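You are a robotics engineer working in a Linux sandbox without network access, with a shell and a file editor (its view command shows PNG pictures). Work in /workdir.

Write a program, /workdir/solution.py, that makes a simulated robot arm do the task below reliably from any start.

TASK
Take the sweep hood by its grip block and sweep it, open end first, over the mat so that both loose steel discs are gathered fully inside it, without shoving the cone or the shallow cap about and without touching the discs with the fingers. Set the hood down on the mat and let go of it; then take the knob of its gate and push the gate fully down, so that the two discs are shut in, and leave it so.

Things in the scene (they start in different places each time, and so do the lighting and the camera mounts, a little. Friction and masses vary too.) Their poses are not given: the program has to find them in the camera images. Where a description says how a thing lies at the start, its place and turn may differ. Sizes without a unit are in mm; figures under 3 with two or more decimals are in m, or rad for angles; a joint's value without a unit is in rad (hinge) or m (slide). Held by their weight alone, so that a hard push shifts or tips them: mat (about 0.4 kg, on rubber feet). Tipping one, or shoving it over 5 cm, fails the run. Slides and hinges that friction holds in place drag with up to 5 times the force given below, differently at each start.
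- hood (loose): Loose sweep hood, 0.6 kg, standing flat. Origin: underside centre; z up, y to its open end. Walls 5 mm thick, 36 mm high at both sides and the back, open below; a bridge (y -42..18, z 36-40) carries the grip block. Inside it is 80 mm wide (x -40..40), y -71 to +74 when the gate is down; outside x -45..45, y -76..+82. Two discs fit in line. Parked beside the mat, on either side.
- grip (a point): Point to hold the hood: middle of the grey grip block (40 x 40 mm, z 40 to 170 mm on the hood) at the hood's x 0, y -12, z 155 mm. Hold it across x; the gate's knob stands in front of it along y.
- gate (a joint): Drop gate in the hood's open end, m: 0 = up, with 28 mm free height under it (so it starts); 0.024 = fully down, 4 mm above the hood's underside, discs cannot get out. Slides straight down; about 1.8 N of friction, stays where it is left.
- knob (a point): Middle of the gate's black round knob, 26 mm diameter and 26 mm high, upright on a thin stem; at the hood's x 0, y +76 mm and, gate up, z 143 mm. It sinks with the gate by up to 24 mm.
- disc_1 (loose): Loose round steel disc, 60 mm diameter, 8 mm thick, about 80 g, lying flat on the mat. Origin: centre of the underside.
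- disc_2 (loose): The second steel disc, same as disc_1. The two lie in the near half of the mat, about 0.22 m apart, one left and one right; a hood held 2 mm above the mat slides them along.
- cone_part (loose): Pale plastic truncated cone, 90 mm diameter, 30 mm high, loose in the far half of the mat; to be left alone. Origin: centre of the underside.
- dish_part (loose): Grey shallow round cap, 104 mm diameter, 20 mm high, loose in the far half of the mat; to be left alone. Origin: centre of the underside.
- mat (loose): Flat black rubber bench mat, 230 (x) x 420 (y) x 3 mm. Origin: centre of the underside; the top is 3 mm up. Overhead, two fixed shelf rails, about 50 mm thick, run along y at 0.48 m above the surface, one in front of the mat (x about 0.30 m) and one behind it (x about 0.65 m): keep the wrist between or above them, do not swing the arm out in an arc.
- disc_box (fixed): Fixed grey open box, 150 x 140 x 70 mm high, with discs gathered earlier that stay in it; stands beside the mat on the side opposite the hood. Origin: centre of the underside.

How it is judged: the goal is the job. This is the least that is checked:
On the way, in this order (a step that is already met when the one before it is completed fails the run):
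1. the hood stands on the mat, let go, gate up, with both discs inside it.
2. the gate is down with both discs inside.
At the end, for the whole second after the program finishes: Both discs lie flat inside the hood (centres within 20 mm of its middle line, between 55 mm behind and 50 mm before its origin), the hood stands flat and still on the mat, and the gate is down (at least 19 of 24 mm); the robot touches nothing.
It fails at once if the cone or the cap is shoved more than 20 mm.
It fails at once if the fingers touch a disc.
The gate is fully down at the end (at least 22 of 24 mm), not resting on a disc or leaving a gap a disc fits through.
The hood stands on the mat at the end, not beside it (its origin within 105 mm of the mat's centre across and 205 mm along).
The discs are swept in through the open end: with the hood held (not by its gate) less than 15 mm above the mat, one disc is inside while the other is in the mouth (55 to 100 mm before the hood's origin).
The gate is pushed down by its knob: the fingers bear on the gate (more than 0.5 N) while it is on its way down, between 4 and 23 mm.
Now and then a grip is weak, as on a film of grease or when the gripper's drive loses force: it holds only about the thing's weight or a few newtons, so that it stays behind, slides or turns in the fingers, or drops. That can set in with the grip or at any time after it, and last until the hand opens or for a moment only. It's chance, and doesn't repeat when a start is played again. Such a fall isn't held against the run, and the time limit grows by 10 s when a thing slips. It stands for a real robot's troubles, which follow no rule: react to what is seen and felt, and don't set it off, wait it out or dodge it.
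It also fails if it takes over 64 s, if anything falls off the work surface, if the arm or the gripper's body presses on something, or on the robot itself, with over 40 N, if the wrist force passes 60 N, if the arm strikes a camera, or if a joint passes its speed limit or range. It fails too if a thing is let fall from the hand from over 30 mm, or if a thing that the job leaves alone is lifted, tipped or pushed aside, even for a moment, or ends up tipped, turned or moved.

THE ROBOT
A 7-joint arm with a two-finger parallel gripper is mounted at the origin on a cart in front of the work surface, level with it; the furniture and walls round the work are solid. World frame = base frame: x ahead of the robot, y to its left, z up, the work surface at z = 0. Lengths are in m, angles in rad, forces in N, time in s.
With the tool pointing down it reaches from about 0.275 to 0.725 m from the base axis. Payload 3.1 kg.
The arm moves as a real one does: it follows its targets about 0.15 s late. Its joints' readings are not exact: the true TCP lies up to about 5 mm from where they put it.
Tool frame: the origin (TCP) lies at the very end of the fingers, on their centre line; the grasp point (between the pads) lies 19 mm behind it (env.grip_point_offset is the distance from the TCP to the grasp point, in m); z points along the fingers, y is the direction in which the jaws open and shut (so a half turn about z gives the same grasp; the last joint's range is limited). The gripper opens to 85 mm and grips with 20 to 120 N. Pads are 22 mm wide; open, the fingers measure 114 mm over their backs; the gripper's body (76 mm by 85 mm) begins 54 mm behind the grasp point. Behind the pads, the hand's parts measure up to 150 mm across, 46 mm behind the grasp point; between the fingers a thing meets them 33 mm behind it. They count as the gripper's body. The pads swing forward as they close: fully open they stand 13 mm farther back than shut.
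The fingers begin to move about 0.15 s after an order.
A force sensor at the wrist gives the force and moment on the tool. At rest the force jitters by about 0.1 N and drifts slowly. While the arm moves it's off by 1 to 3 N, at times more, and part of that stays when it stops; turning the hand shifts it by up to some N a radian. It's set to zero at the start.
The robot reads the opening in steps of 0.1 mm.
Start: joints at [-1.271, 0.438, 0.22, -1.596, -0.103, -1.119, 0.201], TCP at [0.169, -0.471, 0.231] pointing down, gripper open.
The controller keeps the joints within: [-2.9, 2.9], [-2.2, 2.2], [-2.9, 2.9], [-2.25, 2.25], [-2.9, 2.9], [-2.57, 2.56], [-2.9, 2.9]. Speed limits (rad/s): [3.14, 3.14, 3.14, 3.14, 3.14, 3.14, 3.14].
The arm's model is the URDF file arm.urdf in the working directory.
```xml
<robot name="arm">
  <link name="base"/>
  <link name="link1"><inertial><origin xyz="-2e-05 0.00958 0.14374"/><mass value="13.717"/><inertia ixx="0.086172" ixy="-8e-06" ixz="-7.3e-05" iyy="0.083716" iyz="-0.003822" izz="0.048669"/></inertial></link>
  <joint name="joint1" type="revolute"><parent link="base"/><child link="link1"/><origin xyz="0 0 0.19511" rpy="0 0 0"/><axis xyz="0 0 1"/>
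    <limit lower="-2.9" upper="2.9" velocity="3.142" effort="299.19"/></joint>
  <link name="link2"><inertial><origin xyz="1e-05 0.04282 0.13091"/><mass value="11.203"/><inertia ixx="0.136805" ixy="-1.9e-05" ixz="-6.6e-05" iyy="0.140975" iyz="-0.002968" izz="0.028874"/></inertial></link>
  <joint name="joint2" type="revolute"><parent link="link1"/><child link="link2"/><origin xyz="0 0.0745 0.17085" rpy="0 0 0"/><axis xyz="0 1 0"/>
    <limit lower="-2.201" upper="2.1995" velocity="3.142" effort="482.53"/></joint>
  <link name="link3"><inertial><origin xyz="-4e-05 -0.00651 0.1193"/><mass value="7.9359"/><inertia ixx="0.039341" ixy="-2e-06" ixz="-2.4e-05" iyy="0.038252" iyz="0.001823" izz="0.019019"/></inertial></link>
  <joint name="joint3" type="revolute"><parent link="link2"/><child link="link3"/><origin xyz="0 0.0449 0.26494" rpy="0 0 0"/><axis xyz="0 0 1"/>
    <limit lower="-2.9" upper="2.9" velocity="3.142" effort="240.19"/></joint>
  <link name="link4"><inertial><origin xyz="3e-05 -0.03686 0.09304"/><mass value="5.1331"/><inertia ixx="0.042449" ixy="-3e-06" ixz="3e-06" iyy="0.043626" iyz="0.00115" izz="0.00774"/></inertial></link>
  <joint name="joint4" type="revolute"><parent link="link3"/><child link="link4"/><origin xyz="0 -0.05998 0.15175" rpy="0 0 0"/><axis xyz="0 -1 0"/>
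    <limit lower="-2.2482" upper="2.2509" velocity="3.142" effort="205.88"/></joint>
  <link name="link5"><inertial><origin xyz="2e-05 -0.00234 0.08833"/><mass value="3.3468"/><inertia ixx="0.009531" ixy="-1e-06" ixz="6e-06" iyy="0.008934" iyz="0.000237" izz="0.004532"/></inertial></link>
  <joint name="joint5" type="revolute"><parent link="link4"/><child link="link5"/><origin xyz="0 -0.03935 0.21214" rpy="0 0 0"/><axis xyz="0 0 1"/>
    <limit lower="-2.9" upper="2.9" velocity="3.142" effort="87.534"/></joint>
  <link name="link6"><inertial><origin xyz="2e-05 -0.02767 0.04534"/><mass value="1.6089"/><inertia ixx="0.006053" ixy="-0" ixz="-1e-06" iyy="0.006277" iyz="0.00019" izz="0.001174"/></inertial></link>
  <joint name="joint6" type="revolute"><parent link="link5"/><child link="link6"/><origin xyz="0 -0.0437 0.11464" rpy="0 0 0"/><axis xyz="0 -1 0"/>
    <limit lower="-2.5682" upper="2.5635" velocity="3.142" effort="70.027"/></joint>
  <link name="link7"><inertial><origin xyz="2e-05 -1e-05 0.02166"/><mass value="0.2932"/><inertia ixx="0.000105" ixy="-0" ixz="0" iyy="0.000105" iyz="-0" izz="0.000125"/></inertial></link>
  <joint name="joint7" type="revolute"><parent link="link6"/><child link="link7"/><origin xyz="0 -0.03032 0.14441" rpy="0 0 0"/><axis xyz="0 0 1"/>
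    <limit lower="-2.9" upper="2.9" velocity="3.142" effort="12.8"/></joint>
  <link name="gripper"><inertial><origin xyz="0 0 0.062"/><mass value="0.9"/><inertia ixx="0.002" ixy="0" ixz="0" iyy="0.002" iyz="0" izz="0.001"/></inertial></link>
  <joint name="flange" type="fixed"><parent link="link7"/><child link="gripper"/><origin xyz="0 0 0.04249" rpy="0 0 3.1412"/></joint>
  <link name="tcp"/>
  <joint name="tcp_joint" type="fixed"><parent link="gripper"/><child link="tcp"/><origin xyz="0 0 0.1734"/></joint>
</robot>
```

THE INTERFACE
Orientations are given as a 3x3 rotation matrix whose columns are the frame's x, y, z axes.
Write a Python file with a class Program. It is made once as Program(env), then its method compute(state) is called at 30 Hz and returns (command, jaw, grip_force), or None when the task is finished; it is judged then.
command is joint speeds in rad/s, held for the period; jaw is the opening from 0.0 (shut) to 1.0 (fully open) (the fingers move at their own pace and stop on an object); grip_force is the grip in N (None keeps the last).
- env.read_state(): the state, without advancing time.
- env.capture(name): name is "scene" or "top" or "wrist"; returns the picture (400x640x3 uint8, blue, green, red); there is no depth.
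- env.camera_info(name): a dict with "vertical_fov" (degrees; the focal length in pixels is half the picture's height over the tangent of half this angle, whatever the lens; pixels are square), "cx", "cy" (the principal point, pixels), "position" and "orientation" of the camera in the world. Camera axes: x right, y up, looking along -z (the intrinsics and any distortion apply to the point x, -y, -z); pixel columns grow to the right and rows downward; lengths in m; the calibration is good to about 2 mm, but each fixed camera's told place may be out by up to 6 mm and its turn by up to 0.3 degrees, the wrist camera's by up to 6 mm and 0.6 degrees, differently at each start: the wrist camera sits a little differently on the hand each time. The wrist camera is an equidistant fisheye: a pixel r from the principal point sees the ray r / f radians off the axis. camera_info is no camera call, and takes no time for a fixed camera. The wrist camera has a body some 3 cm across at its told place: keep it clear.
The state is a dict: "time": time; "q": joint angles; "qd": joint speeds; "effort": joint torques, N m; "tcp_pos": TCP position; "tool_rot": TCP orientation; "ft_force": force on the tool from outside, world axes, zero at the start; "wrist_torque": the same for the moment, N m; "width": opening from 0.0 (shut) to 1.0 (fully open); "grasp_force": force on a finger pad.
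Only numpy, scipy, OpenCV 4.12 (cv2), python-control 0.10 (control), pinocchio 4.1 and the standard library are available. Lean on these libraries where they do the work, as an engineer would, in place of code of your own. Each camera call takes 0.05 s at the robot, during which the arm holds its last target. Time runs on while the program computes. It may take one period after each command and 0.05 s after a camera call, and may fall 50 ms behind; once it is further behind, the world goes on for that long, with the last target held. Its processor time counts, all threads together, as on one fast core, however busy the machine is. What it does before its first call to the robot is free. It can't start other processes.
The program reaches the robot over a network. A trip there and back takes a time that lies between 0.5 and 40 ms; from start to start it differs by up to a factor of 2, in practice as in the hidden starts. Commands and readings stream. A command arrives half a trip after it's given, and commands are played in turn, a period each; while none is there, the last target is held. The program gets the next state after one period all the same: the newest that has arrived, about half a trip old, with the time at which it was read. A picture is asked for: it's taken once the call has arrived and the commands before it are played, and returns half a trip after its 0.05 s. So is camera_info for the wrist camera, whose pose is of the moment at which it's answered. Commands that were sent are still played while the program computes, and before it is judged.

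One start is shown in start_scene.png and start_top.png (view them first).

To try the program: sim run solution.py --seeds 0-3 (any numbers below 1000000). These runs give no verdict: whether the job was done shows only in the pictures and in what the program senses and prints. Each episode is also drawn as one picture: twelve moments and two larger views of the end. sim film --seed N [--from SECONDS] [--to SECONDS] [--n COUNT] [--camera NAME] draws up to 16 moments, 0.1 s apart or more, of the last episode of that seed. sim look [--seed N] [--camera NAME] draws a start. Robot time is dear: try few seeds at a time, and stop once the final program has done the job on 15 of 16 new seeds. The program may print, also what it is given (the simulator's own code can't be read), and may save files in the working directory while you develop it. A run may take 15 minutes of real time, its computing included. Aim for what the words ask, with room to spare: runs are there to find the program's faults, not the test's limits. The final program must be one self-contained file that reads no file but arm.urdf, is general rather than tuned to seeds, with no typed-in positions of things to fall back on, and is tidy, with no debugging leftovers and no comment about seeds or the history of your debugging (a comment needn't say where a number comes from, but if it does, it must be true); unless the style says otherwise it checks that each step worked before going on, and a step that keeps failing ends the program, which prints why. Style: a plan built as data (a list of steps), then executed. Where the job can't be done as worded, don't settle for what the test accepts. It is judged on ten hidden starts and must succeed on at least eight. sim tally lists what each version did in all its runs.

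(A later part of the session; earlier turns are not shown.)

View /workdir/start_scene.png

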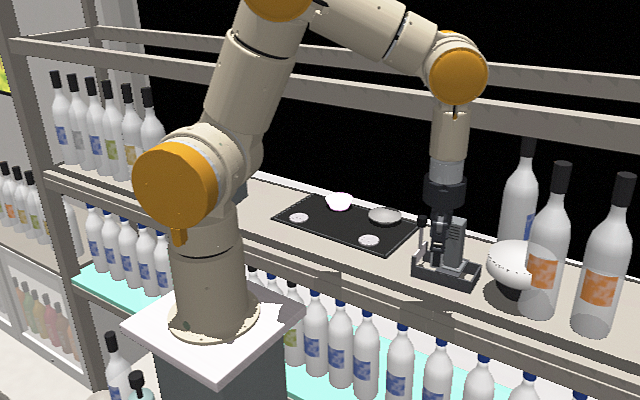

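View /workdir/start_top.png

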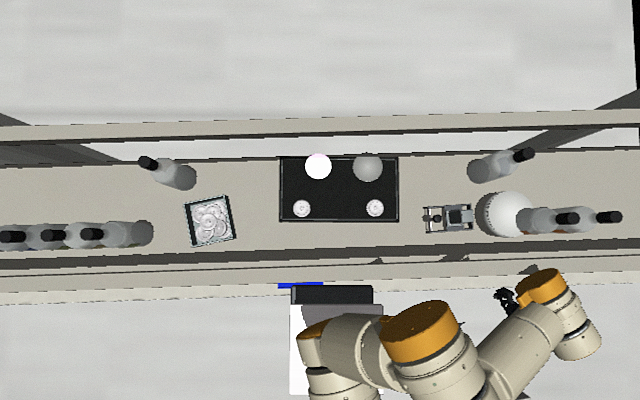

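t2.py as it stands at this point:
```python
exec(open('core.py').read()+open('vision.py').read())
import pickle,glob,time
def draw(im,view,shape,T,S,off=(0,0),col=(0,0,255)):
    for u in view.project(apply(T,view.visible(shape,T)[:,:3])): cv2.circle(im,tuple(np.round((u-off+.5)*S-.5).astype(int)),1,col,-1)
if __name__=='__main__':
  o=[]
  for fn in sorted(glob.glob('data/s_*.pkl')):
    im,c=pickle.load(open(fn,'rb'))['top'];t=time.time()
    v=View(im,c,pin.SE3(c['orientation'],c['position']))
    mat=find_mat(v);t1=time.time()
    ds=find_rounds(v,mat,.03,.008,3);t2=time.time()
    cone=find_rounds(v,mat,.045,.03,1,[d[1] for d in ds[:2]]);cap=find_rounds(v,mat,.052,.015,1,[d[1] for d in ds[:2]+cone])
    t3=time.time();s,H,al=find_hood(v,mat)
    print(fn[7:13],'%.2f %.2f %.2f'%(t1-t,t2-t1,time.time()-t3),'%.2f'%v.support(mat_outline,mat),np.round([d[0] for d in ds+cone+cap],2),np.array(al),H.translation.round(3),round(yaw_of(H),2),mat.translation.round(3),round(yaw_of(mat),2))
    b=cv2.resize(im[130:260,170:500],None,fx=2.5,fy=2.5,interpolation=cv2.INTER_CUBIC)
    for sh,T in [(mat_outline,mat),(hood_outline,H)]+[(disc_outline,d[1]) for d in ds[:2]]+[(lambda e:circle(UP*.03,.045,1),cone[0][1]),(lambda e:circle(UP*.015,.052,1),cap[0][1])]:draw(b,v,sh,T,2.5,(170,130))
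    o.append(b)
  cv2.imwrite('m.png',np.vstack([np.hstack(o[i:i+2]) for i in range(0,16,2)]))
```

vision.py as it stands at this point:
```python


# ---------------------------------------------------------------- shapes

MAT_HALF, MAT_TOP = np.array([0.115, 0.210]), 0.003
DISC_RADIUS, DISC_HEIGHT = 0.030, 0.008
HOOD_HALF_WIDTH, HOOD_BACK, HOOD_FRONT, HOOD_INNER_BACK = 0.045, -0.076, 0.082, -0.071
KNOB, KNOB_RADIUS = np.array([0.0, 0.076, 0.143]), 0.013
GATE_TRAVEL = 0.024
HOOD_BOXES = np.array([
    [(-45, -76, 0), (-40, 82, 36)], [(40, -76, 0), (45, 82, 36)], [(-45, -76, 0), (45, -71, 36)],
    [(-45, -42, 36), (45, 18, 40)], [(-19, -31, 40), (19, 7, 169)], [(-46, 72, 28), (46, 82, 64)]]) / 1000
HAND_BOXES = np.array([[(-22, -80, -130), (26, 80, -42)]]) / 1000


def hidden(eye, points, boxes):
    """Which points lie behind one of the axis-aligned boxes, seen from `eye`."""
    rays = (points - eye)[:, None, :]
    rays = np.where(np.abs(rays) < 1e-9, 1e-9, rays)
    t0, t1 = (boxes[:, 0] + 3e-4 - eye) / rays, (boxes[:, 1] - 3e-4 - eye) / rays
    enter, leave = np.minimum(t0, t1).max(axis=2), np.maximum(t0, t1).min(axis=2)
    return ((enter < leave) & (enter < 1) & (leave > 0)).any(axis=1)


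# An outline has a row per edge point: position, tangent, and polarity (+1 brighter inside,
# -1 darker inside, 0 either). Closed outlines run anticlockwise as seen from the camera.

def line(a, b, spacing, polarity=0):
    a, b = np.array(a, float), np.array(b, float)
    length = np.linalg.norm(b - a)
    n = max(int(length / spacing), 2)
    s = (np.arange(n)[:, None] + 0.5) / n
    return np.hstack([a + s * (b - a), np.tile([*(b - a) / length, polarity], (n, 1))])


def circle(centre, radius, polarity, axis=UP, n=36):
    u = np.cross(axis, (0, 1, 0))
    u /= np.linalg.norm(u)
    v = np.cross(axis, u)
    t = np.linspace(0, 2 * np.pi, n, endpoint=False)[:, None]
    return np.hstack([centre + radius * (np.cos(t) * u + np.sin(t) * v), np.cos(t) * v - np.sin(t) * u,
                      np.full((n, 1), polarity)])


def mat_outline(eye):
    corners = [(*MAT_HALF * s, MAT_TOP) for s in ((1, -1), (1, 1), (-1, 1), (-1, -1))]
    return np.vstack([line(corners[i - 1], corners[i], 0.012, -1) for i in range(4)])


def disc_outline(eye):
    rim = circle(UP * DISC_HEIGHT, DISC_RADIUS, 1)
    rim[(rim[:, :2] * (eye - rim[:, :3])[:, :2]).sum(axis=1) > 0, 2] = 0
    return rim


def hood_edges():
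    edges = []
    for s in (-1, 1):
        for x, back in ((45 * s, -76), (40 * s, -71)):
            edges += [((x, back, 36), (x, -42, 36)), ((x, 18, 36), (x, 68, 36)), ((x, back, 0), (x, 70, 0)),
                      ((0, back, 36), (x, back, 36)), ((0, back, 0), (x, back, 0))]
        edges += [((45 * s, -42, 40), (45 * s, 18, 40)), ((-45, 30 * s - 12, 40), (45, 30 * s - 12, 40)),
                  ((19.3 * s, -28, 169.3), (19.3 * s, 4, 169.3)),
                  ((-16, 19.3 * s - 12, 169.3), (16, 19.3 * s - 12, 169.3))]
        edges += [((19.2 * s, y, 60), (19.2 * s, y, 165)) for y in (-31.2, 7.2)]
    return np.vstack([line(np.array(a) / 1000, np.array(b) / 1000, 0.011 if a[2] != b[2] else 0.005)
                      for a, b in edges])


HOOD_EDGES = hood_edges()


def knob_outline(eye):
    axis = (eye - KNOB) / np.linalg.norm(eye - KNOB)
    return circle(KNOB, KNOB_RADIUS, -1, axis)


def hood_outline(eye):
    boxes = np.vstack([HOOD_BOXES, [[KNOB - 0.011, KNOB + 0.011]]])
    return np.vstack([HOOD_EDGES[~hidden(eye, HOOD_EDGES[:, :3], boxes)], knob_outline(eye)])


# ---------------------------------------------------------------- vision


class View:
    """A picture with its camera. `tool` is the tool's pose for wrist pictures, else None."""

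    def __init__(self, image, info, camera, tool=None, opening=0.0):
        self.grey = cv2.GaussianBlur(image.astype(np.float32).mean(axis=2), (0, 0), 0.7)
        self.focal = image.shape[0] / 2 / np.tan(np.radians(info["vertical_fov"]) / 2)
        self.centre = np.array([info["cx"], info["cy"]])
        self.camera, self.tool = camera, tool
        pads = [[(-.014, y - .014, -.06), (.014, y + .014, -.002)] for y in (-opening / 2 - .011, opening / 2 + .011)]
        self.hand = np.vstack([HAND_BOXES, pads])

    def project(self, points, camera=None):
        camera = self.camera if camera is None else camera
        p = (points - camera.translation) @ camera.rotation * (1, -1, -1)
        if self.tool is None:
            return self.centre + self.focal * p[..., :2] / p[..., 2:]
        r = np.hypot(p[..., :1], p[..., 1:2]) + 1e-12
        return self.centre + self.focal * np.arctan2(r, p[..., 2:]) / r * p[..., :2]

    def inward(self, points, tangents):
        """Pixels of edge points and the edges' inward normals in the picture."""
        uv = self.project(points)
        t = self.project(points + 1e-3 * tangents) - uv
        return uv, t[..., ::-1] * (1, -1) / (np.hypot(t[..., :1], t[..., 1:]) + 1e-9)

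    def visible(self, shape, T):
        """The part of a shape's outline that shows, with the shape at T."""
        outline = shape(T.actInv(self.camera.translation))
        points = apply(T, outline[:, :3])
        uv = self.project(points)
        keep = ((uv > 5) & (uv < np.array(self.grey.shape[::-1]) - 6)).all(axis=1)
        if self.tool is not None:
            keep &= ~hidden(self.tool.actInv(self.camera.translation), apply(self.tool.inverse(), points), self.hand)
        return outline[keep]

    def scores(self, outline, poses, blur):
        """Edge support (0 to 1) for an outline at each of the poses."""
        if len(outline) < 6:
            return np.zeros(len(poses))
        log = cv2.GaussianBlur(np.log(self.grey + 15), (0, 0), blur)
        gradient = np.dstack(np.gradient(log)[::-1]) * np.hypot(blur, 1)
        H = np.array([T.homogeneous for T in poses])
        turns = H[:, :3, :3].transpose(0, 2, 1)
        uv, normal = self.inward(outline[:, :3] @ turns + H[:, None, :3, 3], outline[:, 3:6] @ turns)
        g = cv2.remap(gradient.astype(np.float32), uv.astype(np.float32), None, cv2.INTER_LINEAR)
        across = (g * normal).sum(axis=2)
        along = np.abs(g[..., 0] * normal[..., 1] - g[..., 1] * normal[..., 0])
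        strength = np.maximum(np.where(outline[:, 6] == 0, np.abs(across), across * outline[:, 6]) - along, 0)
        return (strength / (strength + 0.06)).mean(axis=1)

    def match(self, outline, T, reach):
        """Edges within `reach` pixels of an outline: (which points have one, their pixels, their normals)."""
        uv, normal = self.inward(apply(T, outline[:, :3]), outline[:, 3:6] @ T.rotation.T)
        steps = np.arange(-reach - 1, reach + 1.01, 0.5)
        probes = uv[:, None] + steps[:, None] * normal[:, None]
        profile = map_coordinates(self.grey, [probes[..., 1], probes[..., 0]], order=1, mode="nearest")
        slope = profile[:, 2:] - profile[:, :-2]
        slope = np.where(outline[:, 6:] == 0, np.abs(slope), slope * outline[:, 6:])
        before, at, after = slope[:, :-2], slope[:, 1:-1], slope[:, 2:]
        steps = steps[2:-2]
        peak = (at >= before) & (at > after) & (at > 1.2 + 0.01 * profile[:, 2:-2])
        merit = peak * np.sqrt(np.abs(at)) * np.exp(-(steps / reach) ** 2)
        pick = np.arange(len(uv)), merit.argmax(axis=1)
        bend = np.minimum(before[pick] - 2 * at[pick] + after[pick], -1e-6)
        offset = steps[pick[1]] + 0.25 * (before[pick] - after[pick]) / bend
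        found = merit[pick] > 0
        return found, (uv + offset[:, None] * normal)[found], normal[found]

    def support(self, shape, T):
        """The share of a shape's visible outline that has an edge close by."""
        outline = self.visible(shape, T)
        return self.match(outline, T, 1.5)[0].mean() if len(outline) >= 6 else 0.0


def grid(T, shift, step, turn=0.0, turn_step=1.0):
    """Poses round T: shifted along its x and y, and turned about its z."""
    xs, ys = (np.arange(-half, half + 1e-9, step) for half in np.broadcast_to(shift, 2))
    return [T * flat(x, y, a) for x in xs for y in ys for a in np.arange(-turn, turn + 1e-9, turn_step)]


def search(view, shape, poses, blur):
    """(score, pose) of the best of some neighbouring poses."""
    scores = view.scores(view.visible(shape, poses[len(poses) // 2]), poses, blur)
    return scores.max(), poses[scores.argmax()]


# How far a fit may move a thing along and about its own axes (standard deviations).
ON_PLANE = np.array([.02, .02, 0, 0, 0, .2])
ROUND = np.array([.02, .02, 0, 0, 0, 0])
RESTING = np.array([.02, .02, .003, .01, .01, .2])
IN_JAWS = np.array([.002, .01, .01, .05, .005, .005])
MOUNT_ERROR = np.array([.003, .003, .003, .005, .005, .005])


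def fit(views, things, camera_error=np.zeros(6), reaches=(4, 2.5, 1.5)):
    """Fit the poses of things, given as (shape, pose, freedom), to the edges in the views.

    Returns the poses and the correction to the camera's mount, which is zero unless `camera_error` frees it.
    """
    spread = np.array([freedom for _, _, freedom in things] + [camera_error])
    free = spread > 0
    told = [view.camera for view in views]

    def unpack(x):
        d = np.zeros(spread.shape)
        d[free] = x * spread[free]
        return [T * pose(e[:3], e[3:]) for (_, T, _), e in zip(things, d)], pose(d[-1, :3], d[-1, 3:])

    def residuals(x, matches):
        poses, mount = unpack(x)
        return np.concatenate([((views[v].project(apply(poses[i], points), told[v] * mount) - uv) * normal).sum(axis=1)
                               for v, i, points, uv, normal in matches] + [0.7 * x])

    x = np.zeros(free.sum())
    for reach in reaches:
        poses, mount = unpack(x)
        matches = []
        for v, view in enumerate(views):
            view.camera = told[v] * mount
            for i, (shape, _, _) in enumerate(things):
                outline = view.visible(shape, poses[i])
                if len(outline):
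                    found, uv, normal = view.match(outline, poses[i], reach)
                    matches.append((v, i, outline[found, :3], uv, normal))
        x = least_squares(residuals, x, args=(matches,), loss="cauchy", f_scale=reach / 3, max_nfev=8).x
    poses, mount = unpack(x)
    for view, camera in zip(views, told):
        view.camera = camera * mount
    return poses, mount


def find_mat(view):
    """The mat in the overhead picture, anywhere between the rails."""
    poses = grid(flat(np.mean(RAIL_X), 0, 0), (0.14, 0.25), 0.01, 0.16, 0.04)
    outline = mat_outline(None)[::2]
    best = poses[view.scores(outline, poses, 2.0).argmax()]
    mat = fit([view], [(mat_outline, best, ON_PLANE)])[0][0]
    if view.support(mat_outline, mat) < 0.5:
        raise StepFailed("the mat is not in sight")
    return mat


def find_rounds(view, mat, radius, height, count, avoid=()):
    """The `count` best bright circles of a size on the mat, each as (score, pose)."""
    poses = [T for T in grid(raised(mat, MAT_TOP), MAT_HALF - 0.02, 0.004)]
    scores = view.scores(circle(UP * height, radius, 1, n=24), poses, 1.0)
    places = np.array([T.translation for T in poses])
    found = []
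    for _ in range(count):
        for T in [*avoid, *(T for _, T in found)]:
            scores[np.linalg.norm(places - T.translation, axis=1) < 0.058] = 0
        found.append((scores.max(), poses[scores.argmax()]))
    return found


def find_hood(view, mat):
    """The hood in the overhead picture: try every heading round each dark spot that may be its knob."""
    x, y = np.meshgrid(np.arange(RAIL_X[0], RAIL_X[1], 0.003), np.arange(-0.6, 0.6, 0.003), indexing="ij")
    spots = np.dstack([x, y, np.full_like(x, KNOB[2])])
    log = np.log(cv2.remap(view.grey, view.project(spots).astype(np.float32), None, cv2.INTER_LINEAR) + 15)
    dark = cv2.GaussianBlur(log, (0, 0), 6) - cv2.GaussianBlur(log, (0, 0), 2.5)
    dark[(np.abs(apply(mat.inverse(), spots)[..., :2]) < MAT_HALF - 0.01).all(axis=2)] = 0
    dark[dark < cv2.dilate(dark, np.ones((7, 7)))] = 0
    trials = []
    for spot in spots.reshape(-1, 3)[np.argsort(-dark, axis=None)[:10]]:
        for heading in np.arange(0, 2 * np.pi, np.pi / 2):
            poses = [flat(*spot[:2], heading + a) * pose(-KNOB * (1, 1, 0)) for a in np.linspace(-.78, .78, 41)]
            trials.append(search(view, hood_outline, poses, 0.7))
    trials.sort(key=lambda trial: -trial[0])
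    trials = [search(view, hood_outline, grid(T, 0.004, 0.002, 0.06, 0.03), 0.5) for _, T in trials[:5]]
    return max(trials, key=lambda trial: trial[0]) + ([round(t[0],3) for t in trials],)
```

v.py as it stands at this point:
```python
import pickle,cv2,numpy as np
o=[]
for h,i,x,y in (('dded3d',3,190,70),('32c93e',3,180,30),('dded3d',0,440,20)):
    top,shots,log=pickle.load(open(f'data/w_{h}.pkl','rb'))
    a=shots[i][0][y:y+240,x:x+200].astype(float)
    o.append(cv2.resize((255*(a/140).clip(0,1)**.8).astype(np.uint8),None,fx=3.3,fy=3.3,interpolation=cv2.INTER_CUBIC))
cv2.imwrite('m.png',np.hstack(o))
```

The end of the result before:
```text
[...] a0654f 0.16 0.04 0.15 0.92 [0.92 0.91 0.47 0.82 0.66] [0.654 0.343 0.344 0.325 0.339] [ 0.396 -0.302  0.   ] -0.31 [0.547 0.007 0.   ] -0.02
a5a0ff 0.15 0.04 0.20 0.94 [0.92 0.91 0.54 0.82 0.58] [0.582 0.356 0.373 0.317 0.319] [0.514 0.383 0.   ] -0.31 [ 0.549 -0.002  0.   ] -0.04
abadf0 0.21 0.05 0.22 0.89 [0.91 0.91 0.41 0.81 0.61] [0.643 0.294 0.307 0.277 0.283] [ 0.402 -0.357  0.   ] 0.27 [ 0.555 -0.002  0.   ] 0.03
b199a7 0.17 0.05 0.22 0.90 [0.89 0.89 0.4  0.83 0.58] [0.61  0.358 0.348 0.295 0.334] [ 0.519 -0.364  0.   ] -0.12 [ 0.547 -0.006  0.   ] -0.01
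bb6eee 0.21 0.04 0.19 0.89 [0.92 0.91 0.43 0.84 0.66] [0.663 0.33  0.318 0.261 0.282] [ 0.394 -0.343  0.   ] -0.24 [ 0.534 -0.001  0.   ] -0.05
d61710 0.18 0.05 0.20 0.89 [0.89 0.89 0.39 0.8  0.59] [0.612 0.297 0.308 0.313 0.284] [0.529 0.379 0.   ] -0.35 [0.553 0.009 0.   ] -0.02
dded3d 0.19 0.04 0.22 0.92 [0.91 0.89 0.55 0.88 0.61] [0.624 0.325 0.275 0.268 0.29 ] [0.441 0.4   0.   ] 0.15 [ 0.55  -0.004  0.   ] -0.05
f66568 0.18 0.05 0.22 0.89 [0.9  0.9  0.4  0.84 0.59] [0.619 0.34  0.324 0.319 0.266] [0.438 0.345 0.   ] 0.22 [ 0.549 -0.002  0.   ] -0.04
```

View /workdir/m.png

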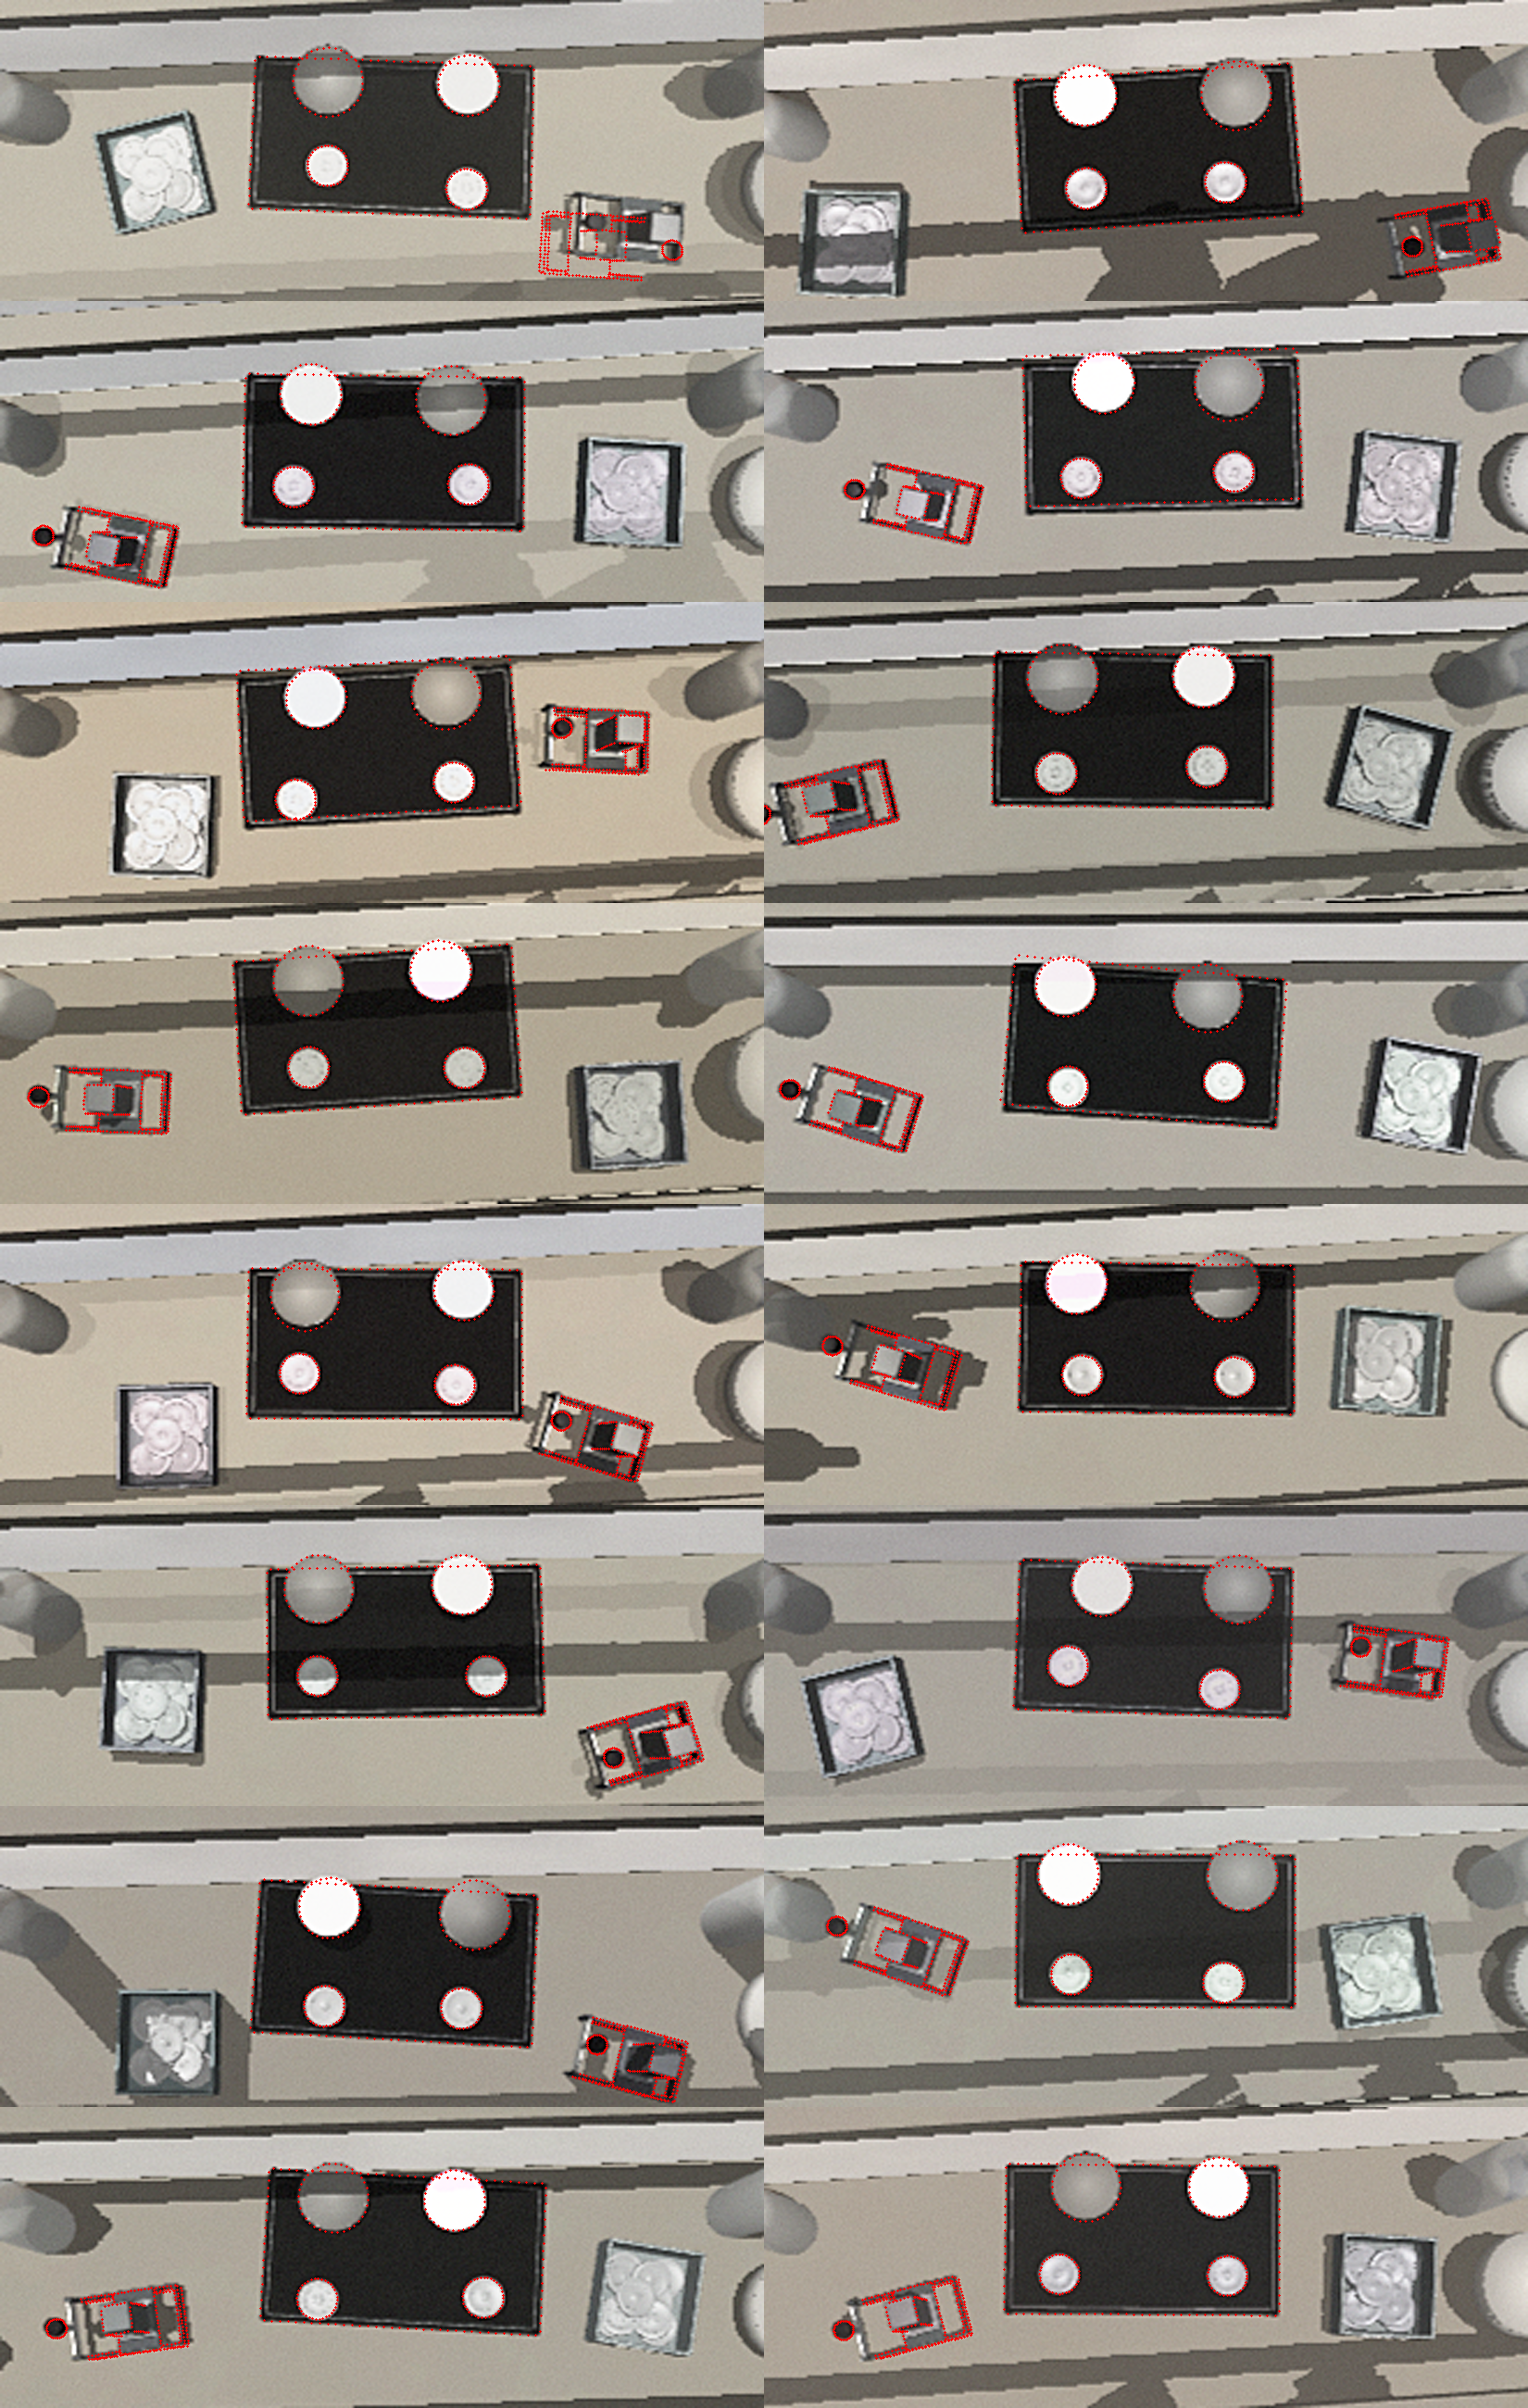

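```bash
cd /workdir; python3 - <<'E'
s=open('vision.py').read()
s=s.replace('''    def scores(self, outline, poses, blur):
        """Edge support (0 to 1) for an outline at each of the poses."""
        if len(outline) < 6:
            return np.zeros(len(poses))
        log = cv2.GaussianBlur(np.log(self.grey + 15), (0, 0), blur)
        gradient = np.dstack(np.gradient(log)[::-1]) * np.hypot(blur, 1)
        H = np.array([T.homogeneous for T in poses])
        turns = H[:, :3, :3].transpose(0, 2, 1)
        uv, normal = self.inward(outline[:, :3] @ turns + H[:, None, :3, 3], outline[:, 3:6] @ turns)
        g = cv2.remap(gradient.astype(np.float32), uv''','''    def scores(self, outline, poses, blur, knee=0.06):
        """Edge strength (0 to 1) for an outline at each pose; a relative contrast of `knee` counts half."""
        if len(outline) < 6:
            return np.zeros(len(poses))
        if blur not in self.gradients:
            log = cv2.GaussianBlur(np.log(self.grey + 15), (0, 0), blur)
            self.gradients[blur] = np.dstack(np.gradient(log)[::-1]) * np.float32(np.hypot(blur, 1))
        turns = poses[:, :3, :3].transpose(0, 2, 1)
        uv, normal = self.inward(outline[:, :3] @ turns + poses[:, None, :3, 3], outline[:, 3:6] @ turns)
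        g = cv2.remap(self.gradients[blur], uv''').replace("(strength + 0.06)","(strength + knee)")
s=s.replace("self.camera, self.tool = camera, tool","self.camera, self.tool, self.gradients = camera, tool, {}")
a=s.index("def grid(");b=s.index("# How far a fit")
s=s[:a]+'''def grid(T, shift, step, turn=0.0, turn_step=1.0):
    """Poses round T as 4x4 matrices: shifted along its x and y, and turned about its z."""
    axes = [np.arange(-int(half / d + 1e-6), int(half / d + 1e-6) + 1) * d
            for half, d in zip((*np.broadcast_to(shift, 2), turn), (step, step, turn_step))]
    x, y, a = (values.ravel() for values in np.meshgrid(*axes))
    moves = np.tile(np.eye(4), (len(x), 1, 1))
    moves[:, 0, 3], moves[:, 1, 3] = x, y
    moves[:, 0, 0] = moves[:, 1, 1] = np.cos(a)
    moves[:, 1, 0], moves[:, 0, 1] = np.sin(a), -np.sin(a)
    return T.homogeneous @ moves


def search(view, shape, poses, blur, knee=0.06):
    """(score, pose) of the best of some neighbouring poses."""
    scores = view.scores(view.visible(shape, pin.SE3(poses[len(poses) // 2])), poses, blur, knee)
    return scores.max(), pin.SE3(poses[scores.argmax()])


def peaks(poses, scores, count, apart):
    """The `count` best poses that lie `apart` from one another, each as (score, pose)."""
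    found = []
    for _ in range(count):
        best = scores.argmax()
        found.append((scores[best], pin.SE3(poses[best])))
        scores = scores * (np.linalg.norm(poses[:, :2, 3] - poses[best, :2, 3], axis=1) > apart)
    return found


'''+s[b:]
a=s.index("def find_mat(")
s=s[:a]+'''def find_mat(view):
    """The mat in the overhead picture."""
    poses = grid(flat(np.mean(RAIL_X), 0, 0), (0.14, 0.2), 0.012, 0.16, 0.04)
    mat = pin.SE3(poses[view.scores(mat_outline(None)[::2], poses, 2.0, knee=0.5).argmax()])
    score, mat = search(view, mat_outline, grid(mat, 0.015, 0.003, 0.05, 0.0125), 1.0, knee=0.5)
    print("mat",score)
    if score < 0.2:
        raise StepFailed("the mat is not in sight")
    return mat


def find_rounds(view, mat, radius, height, count, avoid=()):
    """The poses of `count` bright round things of one size on the mat, away from those in `avoid`."""
    poses = grid(raised(mat, MAT_TOP), MAT_HALF - 0.02, 0.004)
    scores = view.scores(circle(UP * height, radius, 1, n=24), poses, 1.0)
    for T in avoid:
        scores[np.linalg.norm(poses[:, :3, 3] - T.translation, axis=1) < radius + DISC_RADIUS] = 0
    return peaks(poses, scores, count, 2 * radius)


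def find_hood(view, mat):
    """The hood in the overhead picture: try every heading round each dark spot that may be its knob."""
    spots = grid(flat(np.mean(RAIL_X), 0, 0), (0.18, 0.6), 0.004)
    spots = spots[np.abs(apply(mat.inverse(), spots[:, :3, 3])[:, 1]) > MAT_HALF[1] - 0.05]
    roundness = view.scores(circle(UP * KNOB[2], KNOB_RADIUS, -1, n=12), spots, 0.7, knee=0.15)
    to_knob = pose(-KNOB * (1, 1, 0)).homogeneous
    for k,(_, spot) in enumerate(peaks(spots, roundness, 30, 0.01)):
        trials = [search(view, hood_outline, grid(spot * flat(0, 0, heading), 0, 1, 0.8, 0.04) @ to_knob, 0.7)
                  for heading in np.arange(4) * np.pi / 2]
        best = max(trials, key=lambda trial: trial[0])[1]
        score, hood = search(view, hood_outline, grid(best, 0.006, 0.002, 0.06, 0.03), 0.5)
        if score > 0.48:
            return score,hood,k
    raise StepFailed("the hood is not in sight")
'''
open('vision.py','w').write(s)
E
OMP_NUM_THREADS=1 python3 t2.py
cat > t3.py <<'E'
from t2 import *
np.set_printoptions(precision=4,suppress=True,linewidth=200)
A=Arm();cols=[]
for h in ('dded3d','32c93e'):
    (im,c),shots,log=pickle.load(open(f'data/w_{h}.pkl','rb'))
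    v=View(im,c,pin.SE3(c['orientation'],c['position']))
    mat=find_mat(v);ds=[d[1] for d in find_rounds(v,mat,.03,.008,2)];H=find_hood(v,mat)[1]
    V=[View(im,c,pin.SE3(c['orientation'],c['position']),A.fk(st['q']),.085) for im,c,st in shots]
    t=time.time()
    for v in V[:2]:
        for d in ds: s,T=search(v,disc_outline,grid(d,.03,.002),1.0);print(s,T.translation-d.translation)
    ps,mount=fit(V[:2],[(mat_outline,mat,ON_PLANE)]+[(disc_outline,d,ROUND) for d in ds],MOUNT_ERROR,(14,7,3,1.5))
    print(time.time()-t,mount.translation,pin.log3(mount.rotation),[p.translation-d.translation for p,d in zip(ps,[mat]+ds)])
    ims=[cv2.resize(cv2.convertScaleAbs(s[0],alpha=1.5),None,fx=2,fy=2,interpolation=cv2.INTER_CUBIC) for s in shots]
    for v,b in zip(V[:2],ims):
        for sh,T in zip((mat_outline,disc_outline,disc_outline),ps):draw(b,v,sh,T,2);print(v.support(sh,T))
    for v,b in zip(V[2:],ims[2:]):
        v.camera=v.camera*mount;t=time.time()
        s,T=search(v,hood_outline,grid(H,.021,.003,.12,.04),2.)
        T1=fit([v],[(hood_outline,T,ON_PLANE)])[0][0]
        T2=fit([v],[(hood_outline,T,RESTING*(1,1,3,3,3,1))])[0][0]
        print(time.time()-t,s,T.translation,T1.translation,yaw_of(T1),T2.translation,pin.log3(T2.rotation),v.support(hood_outline,T1),v.support(hood_outline,T2))
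        draw(b,v,hood_outline,T1,2)
    cols.append(np.vstack([b[:640,160:1060] for b in ims]))
cv2.imwrite('m.png',np.hstack(cols))
E
OMP_NUM_THREADS=1 python3 t3.py
```

View /workdir/m.png

```text
mat 0.3275359714872363
2a25c0 0.13 0.02 0.09 0.89 [0.9  0.89 0.53 0.85 0.57] 0 [ 0.406 -0.333  0.   ] -0.09 [0.546 0.009 0.   ] -0.04
mat 0.36480683025203847
32c93e 0.10 0.02 0.07 0.89 [0.92 0.92 0.45 0.82 0.66] 0 [ 0.402 -0.406  0.   ] 0.17 [0.546 0.003 0.   ] 0.04
mat 0.3769415496393591
361052 0.09 0.02 0.09 0.90 [0.92 0.92 0.41 0.81 0.61] 0 [0.414 0.398 0.   ] -0.24 [0.544 0.003 0.   ] -0.05
mat 0.31476356457090526
3831a3 0.09 0.02 0.09 0.95 [0.91 0.91 0.41 0.83 0.73] 0 [0.445 0.347 0.   ] -0.21 [ 0.556 -0.012  0.   ] 0.02
mat 0.3286794528395329
4fa947 0.09 0.02 0.09 0.94 [0.92 0.91 0.43 0.86 0.74] 0 [ 0.541 -0.318  0.   ] -0.08 [0.556 0.009 0.   ] 0.03
mat 0.38238485962702906
749adf 0.09 0.01 0.08 0.85 [0.91 0.91 0.46 0.89 0.65] 0 [0.447 0.444 0.   ] 0.23 [0.55  0.009 0.   ] -0.02
mat 0.36120912227126517
943dfa 0.08 0.01 0.08 0.89 [0.91 0.91 0.42 0.81 0.61] 0 [0.442 0.407 0.   ] -0.06 [0.54  0.018 0.   ] 0.04
mat 0.3672982301170476
9ed4c4 0.08 0.02 0.08 0.88 [0.92 0.91 0.52 0.81 0.63] 0 [0.435 0.43  0.   ] -0.24 [0.544 0.015 0.   ] -0.03
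mat 0.38265998111645055
a0654f 0.08 0.01 0.12 0.92 [0.92 0.91 0.47 0.82 0.65] 2 [ 0.396 -0.301  0.   ] -0.33 [0.546 0.006 0.   ] -0.03
mat 0.4034239780790128
a5a0ff 0.08 0.01 0.09 0.94 [0.91 0.91 0.53 0.83 0.57] 1 [0.516 0.386 0.   ] -0.32 [ 0.549 -0.003  0.   ] -0.04
mat 0.35170795655307185
abadf0 0.08 0.01 0.08 0.89 [0.91 0.91 0.41 0.81 0.62] 0 [ 0.402 -0.356  0.   ] 0.29 [ 0.556 -0.003  0.   ] 0.03
mat 0.31875445467862645
b199a7 0.09 0.02 0.08 0.90 [0.89 0.89 0.4  0.82 0.59] 0 [ 0.519 -0.365  0.   ] -0.12 [ 0.546 -0.006  0.   ] -0.01
mat 0.388601732534782
bb6eee 0.09 0.02 0.09 0.89 [0.91 0.91 0.43 0.84 0.65] 0 [ 0.392 -0.344  0.   ] -0.27 [0.534 0.    0.   ] -0.05
mat 0.3272914249642909
d61710 0.09 0.02 0.09 0.88 [0.9  0.89 0.39 0.81 0.6 ] 0 [0.528 0.379 0.   ] -0.36 [0.552 0.009 0.   ] -0.02
mat 0.3764040201989595
dded3d 0.09 0.02 0.09 0.91 [0.91 0.89 0.56 0.88 0.61] 0 [0.443 0.401 0.   ] 0.16 [ 0.549 -0.003  0.   ] -0.05
mat 0.3412757586170624
f66568 0.09 0.01 0.08 0.89 [0.9  0.9  0.4  0.85 0.59] 0 [0.44  0.346 0.   ] 0.23 [ 0.549 -0.003  0.   ] -0.04
mat 0.3764040201989595
0.8455753899445608 [-0.0063 -0.0057  0.    ]
0.8594771720829908 [-0.0042 -0.0038  0.    ]
0.0 [-0.0315 -0.0284  0.    ]
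0.8571704230874813 [-0.0084 -0.0076  0.    ]
0.0923614501953125 [-0.0044  0.003   0.0031] [ 0.0011 -0.011  -0.0005] [array([-0.0075, -0.0042,  0.    ]), array([-0.009 , -0.0046,  0.    ]), array([-0.0091, -0.0042,  0.    ])]
1.0
1.0
1.0
0.8524590163934426
0.0
1.0
0.11112546920776367 0.6406463779946566 [0.4372 0.3971 0.    ] [0.4366 0.3963 0.    ] 0.16561471840570036 [0.4366 0.3959 0.0021] [-0.0082  0.0046  0.169 ] 0.897119341563786 0.9053497942386831
0.09903383255004883 0.5907282251312769 [0.4372 0.3971 0.    ] [0.4366 0.3961 0.    ] 0.16766217721460272 [0.4363 0.3953 0.0003] [-0.0111  0.0093  0.1687] 0.8199052132701422 0.8785046728971962
mat 0.36480683025203847
0.8432232011890048 [-0.0036 -0.0102  0.    ]
0.8535272192487673 [-0.0016 -0.0101  0.    ]
0.0 [-0.0288 -0.0312  0.    ]
0.8466326956133389 [ 0.0005 -0.012   0.    ]
0.08256959915161133 [-0.0007  0.0015  0.0028] [ 0.0001 -0.0006 -0.0003] [array([-0.001 , -0.0093,  0.    ]), array([-0.0004, -0.0092,  0.    ]), array([ 0.0004, -0.01  ,  0.    ])]
0.8703703703703703
0.8055555555555556
1.0
0.8709677419354839
0.0
1.0
0.13471579551696777 0.6040800714898299 [ 0.3967 -0.4134  0.    ] [ 0.3956 -0.4138  0.    ] 0.15278627263812658 [ 0.3954 -0.4134  0.0017] [0.0001 0.013  0.1498] 0.8104089219330854 0.835820895522388
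0.10361647605895996 0.5859996196361458 [ 0.3967 -0.4134  0.    ] [ 0.3962 -0.4131  0.    ] 0.15190802059328262 [ 0.3956 -0.413   0.0006] [0.0005 0.0155 0.1495] 0.8223140495867769 0.8533333333333334
```

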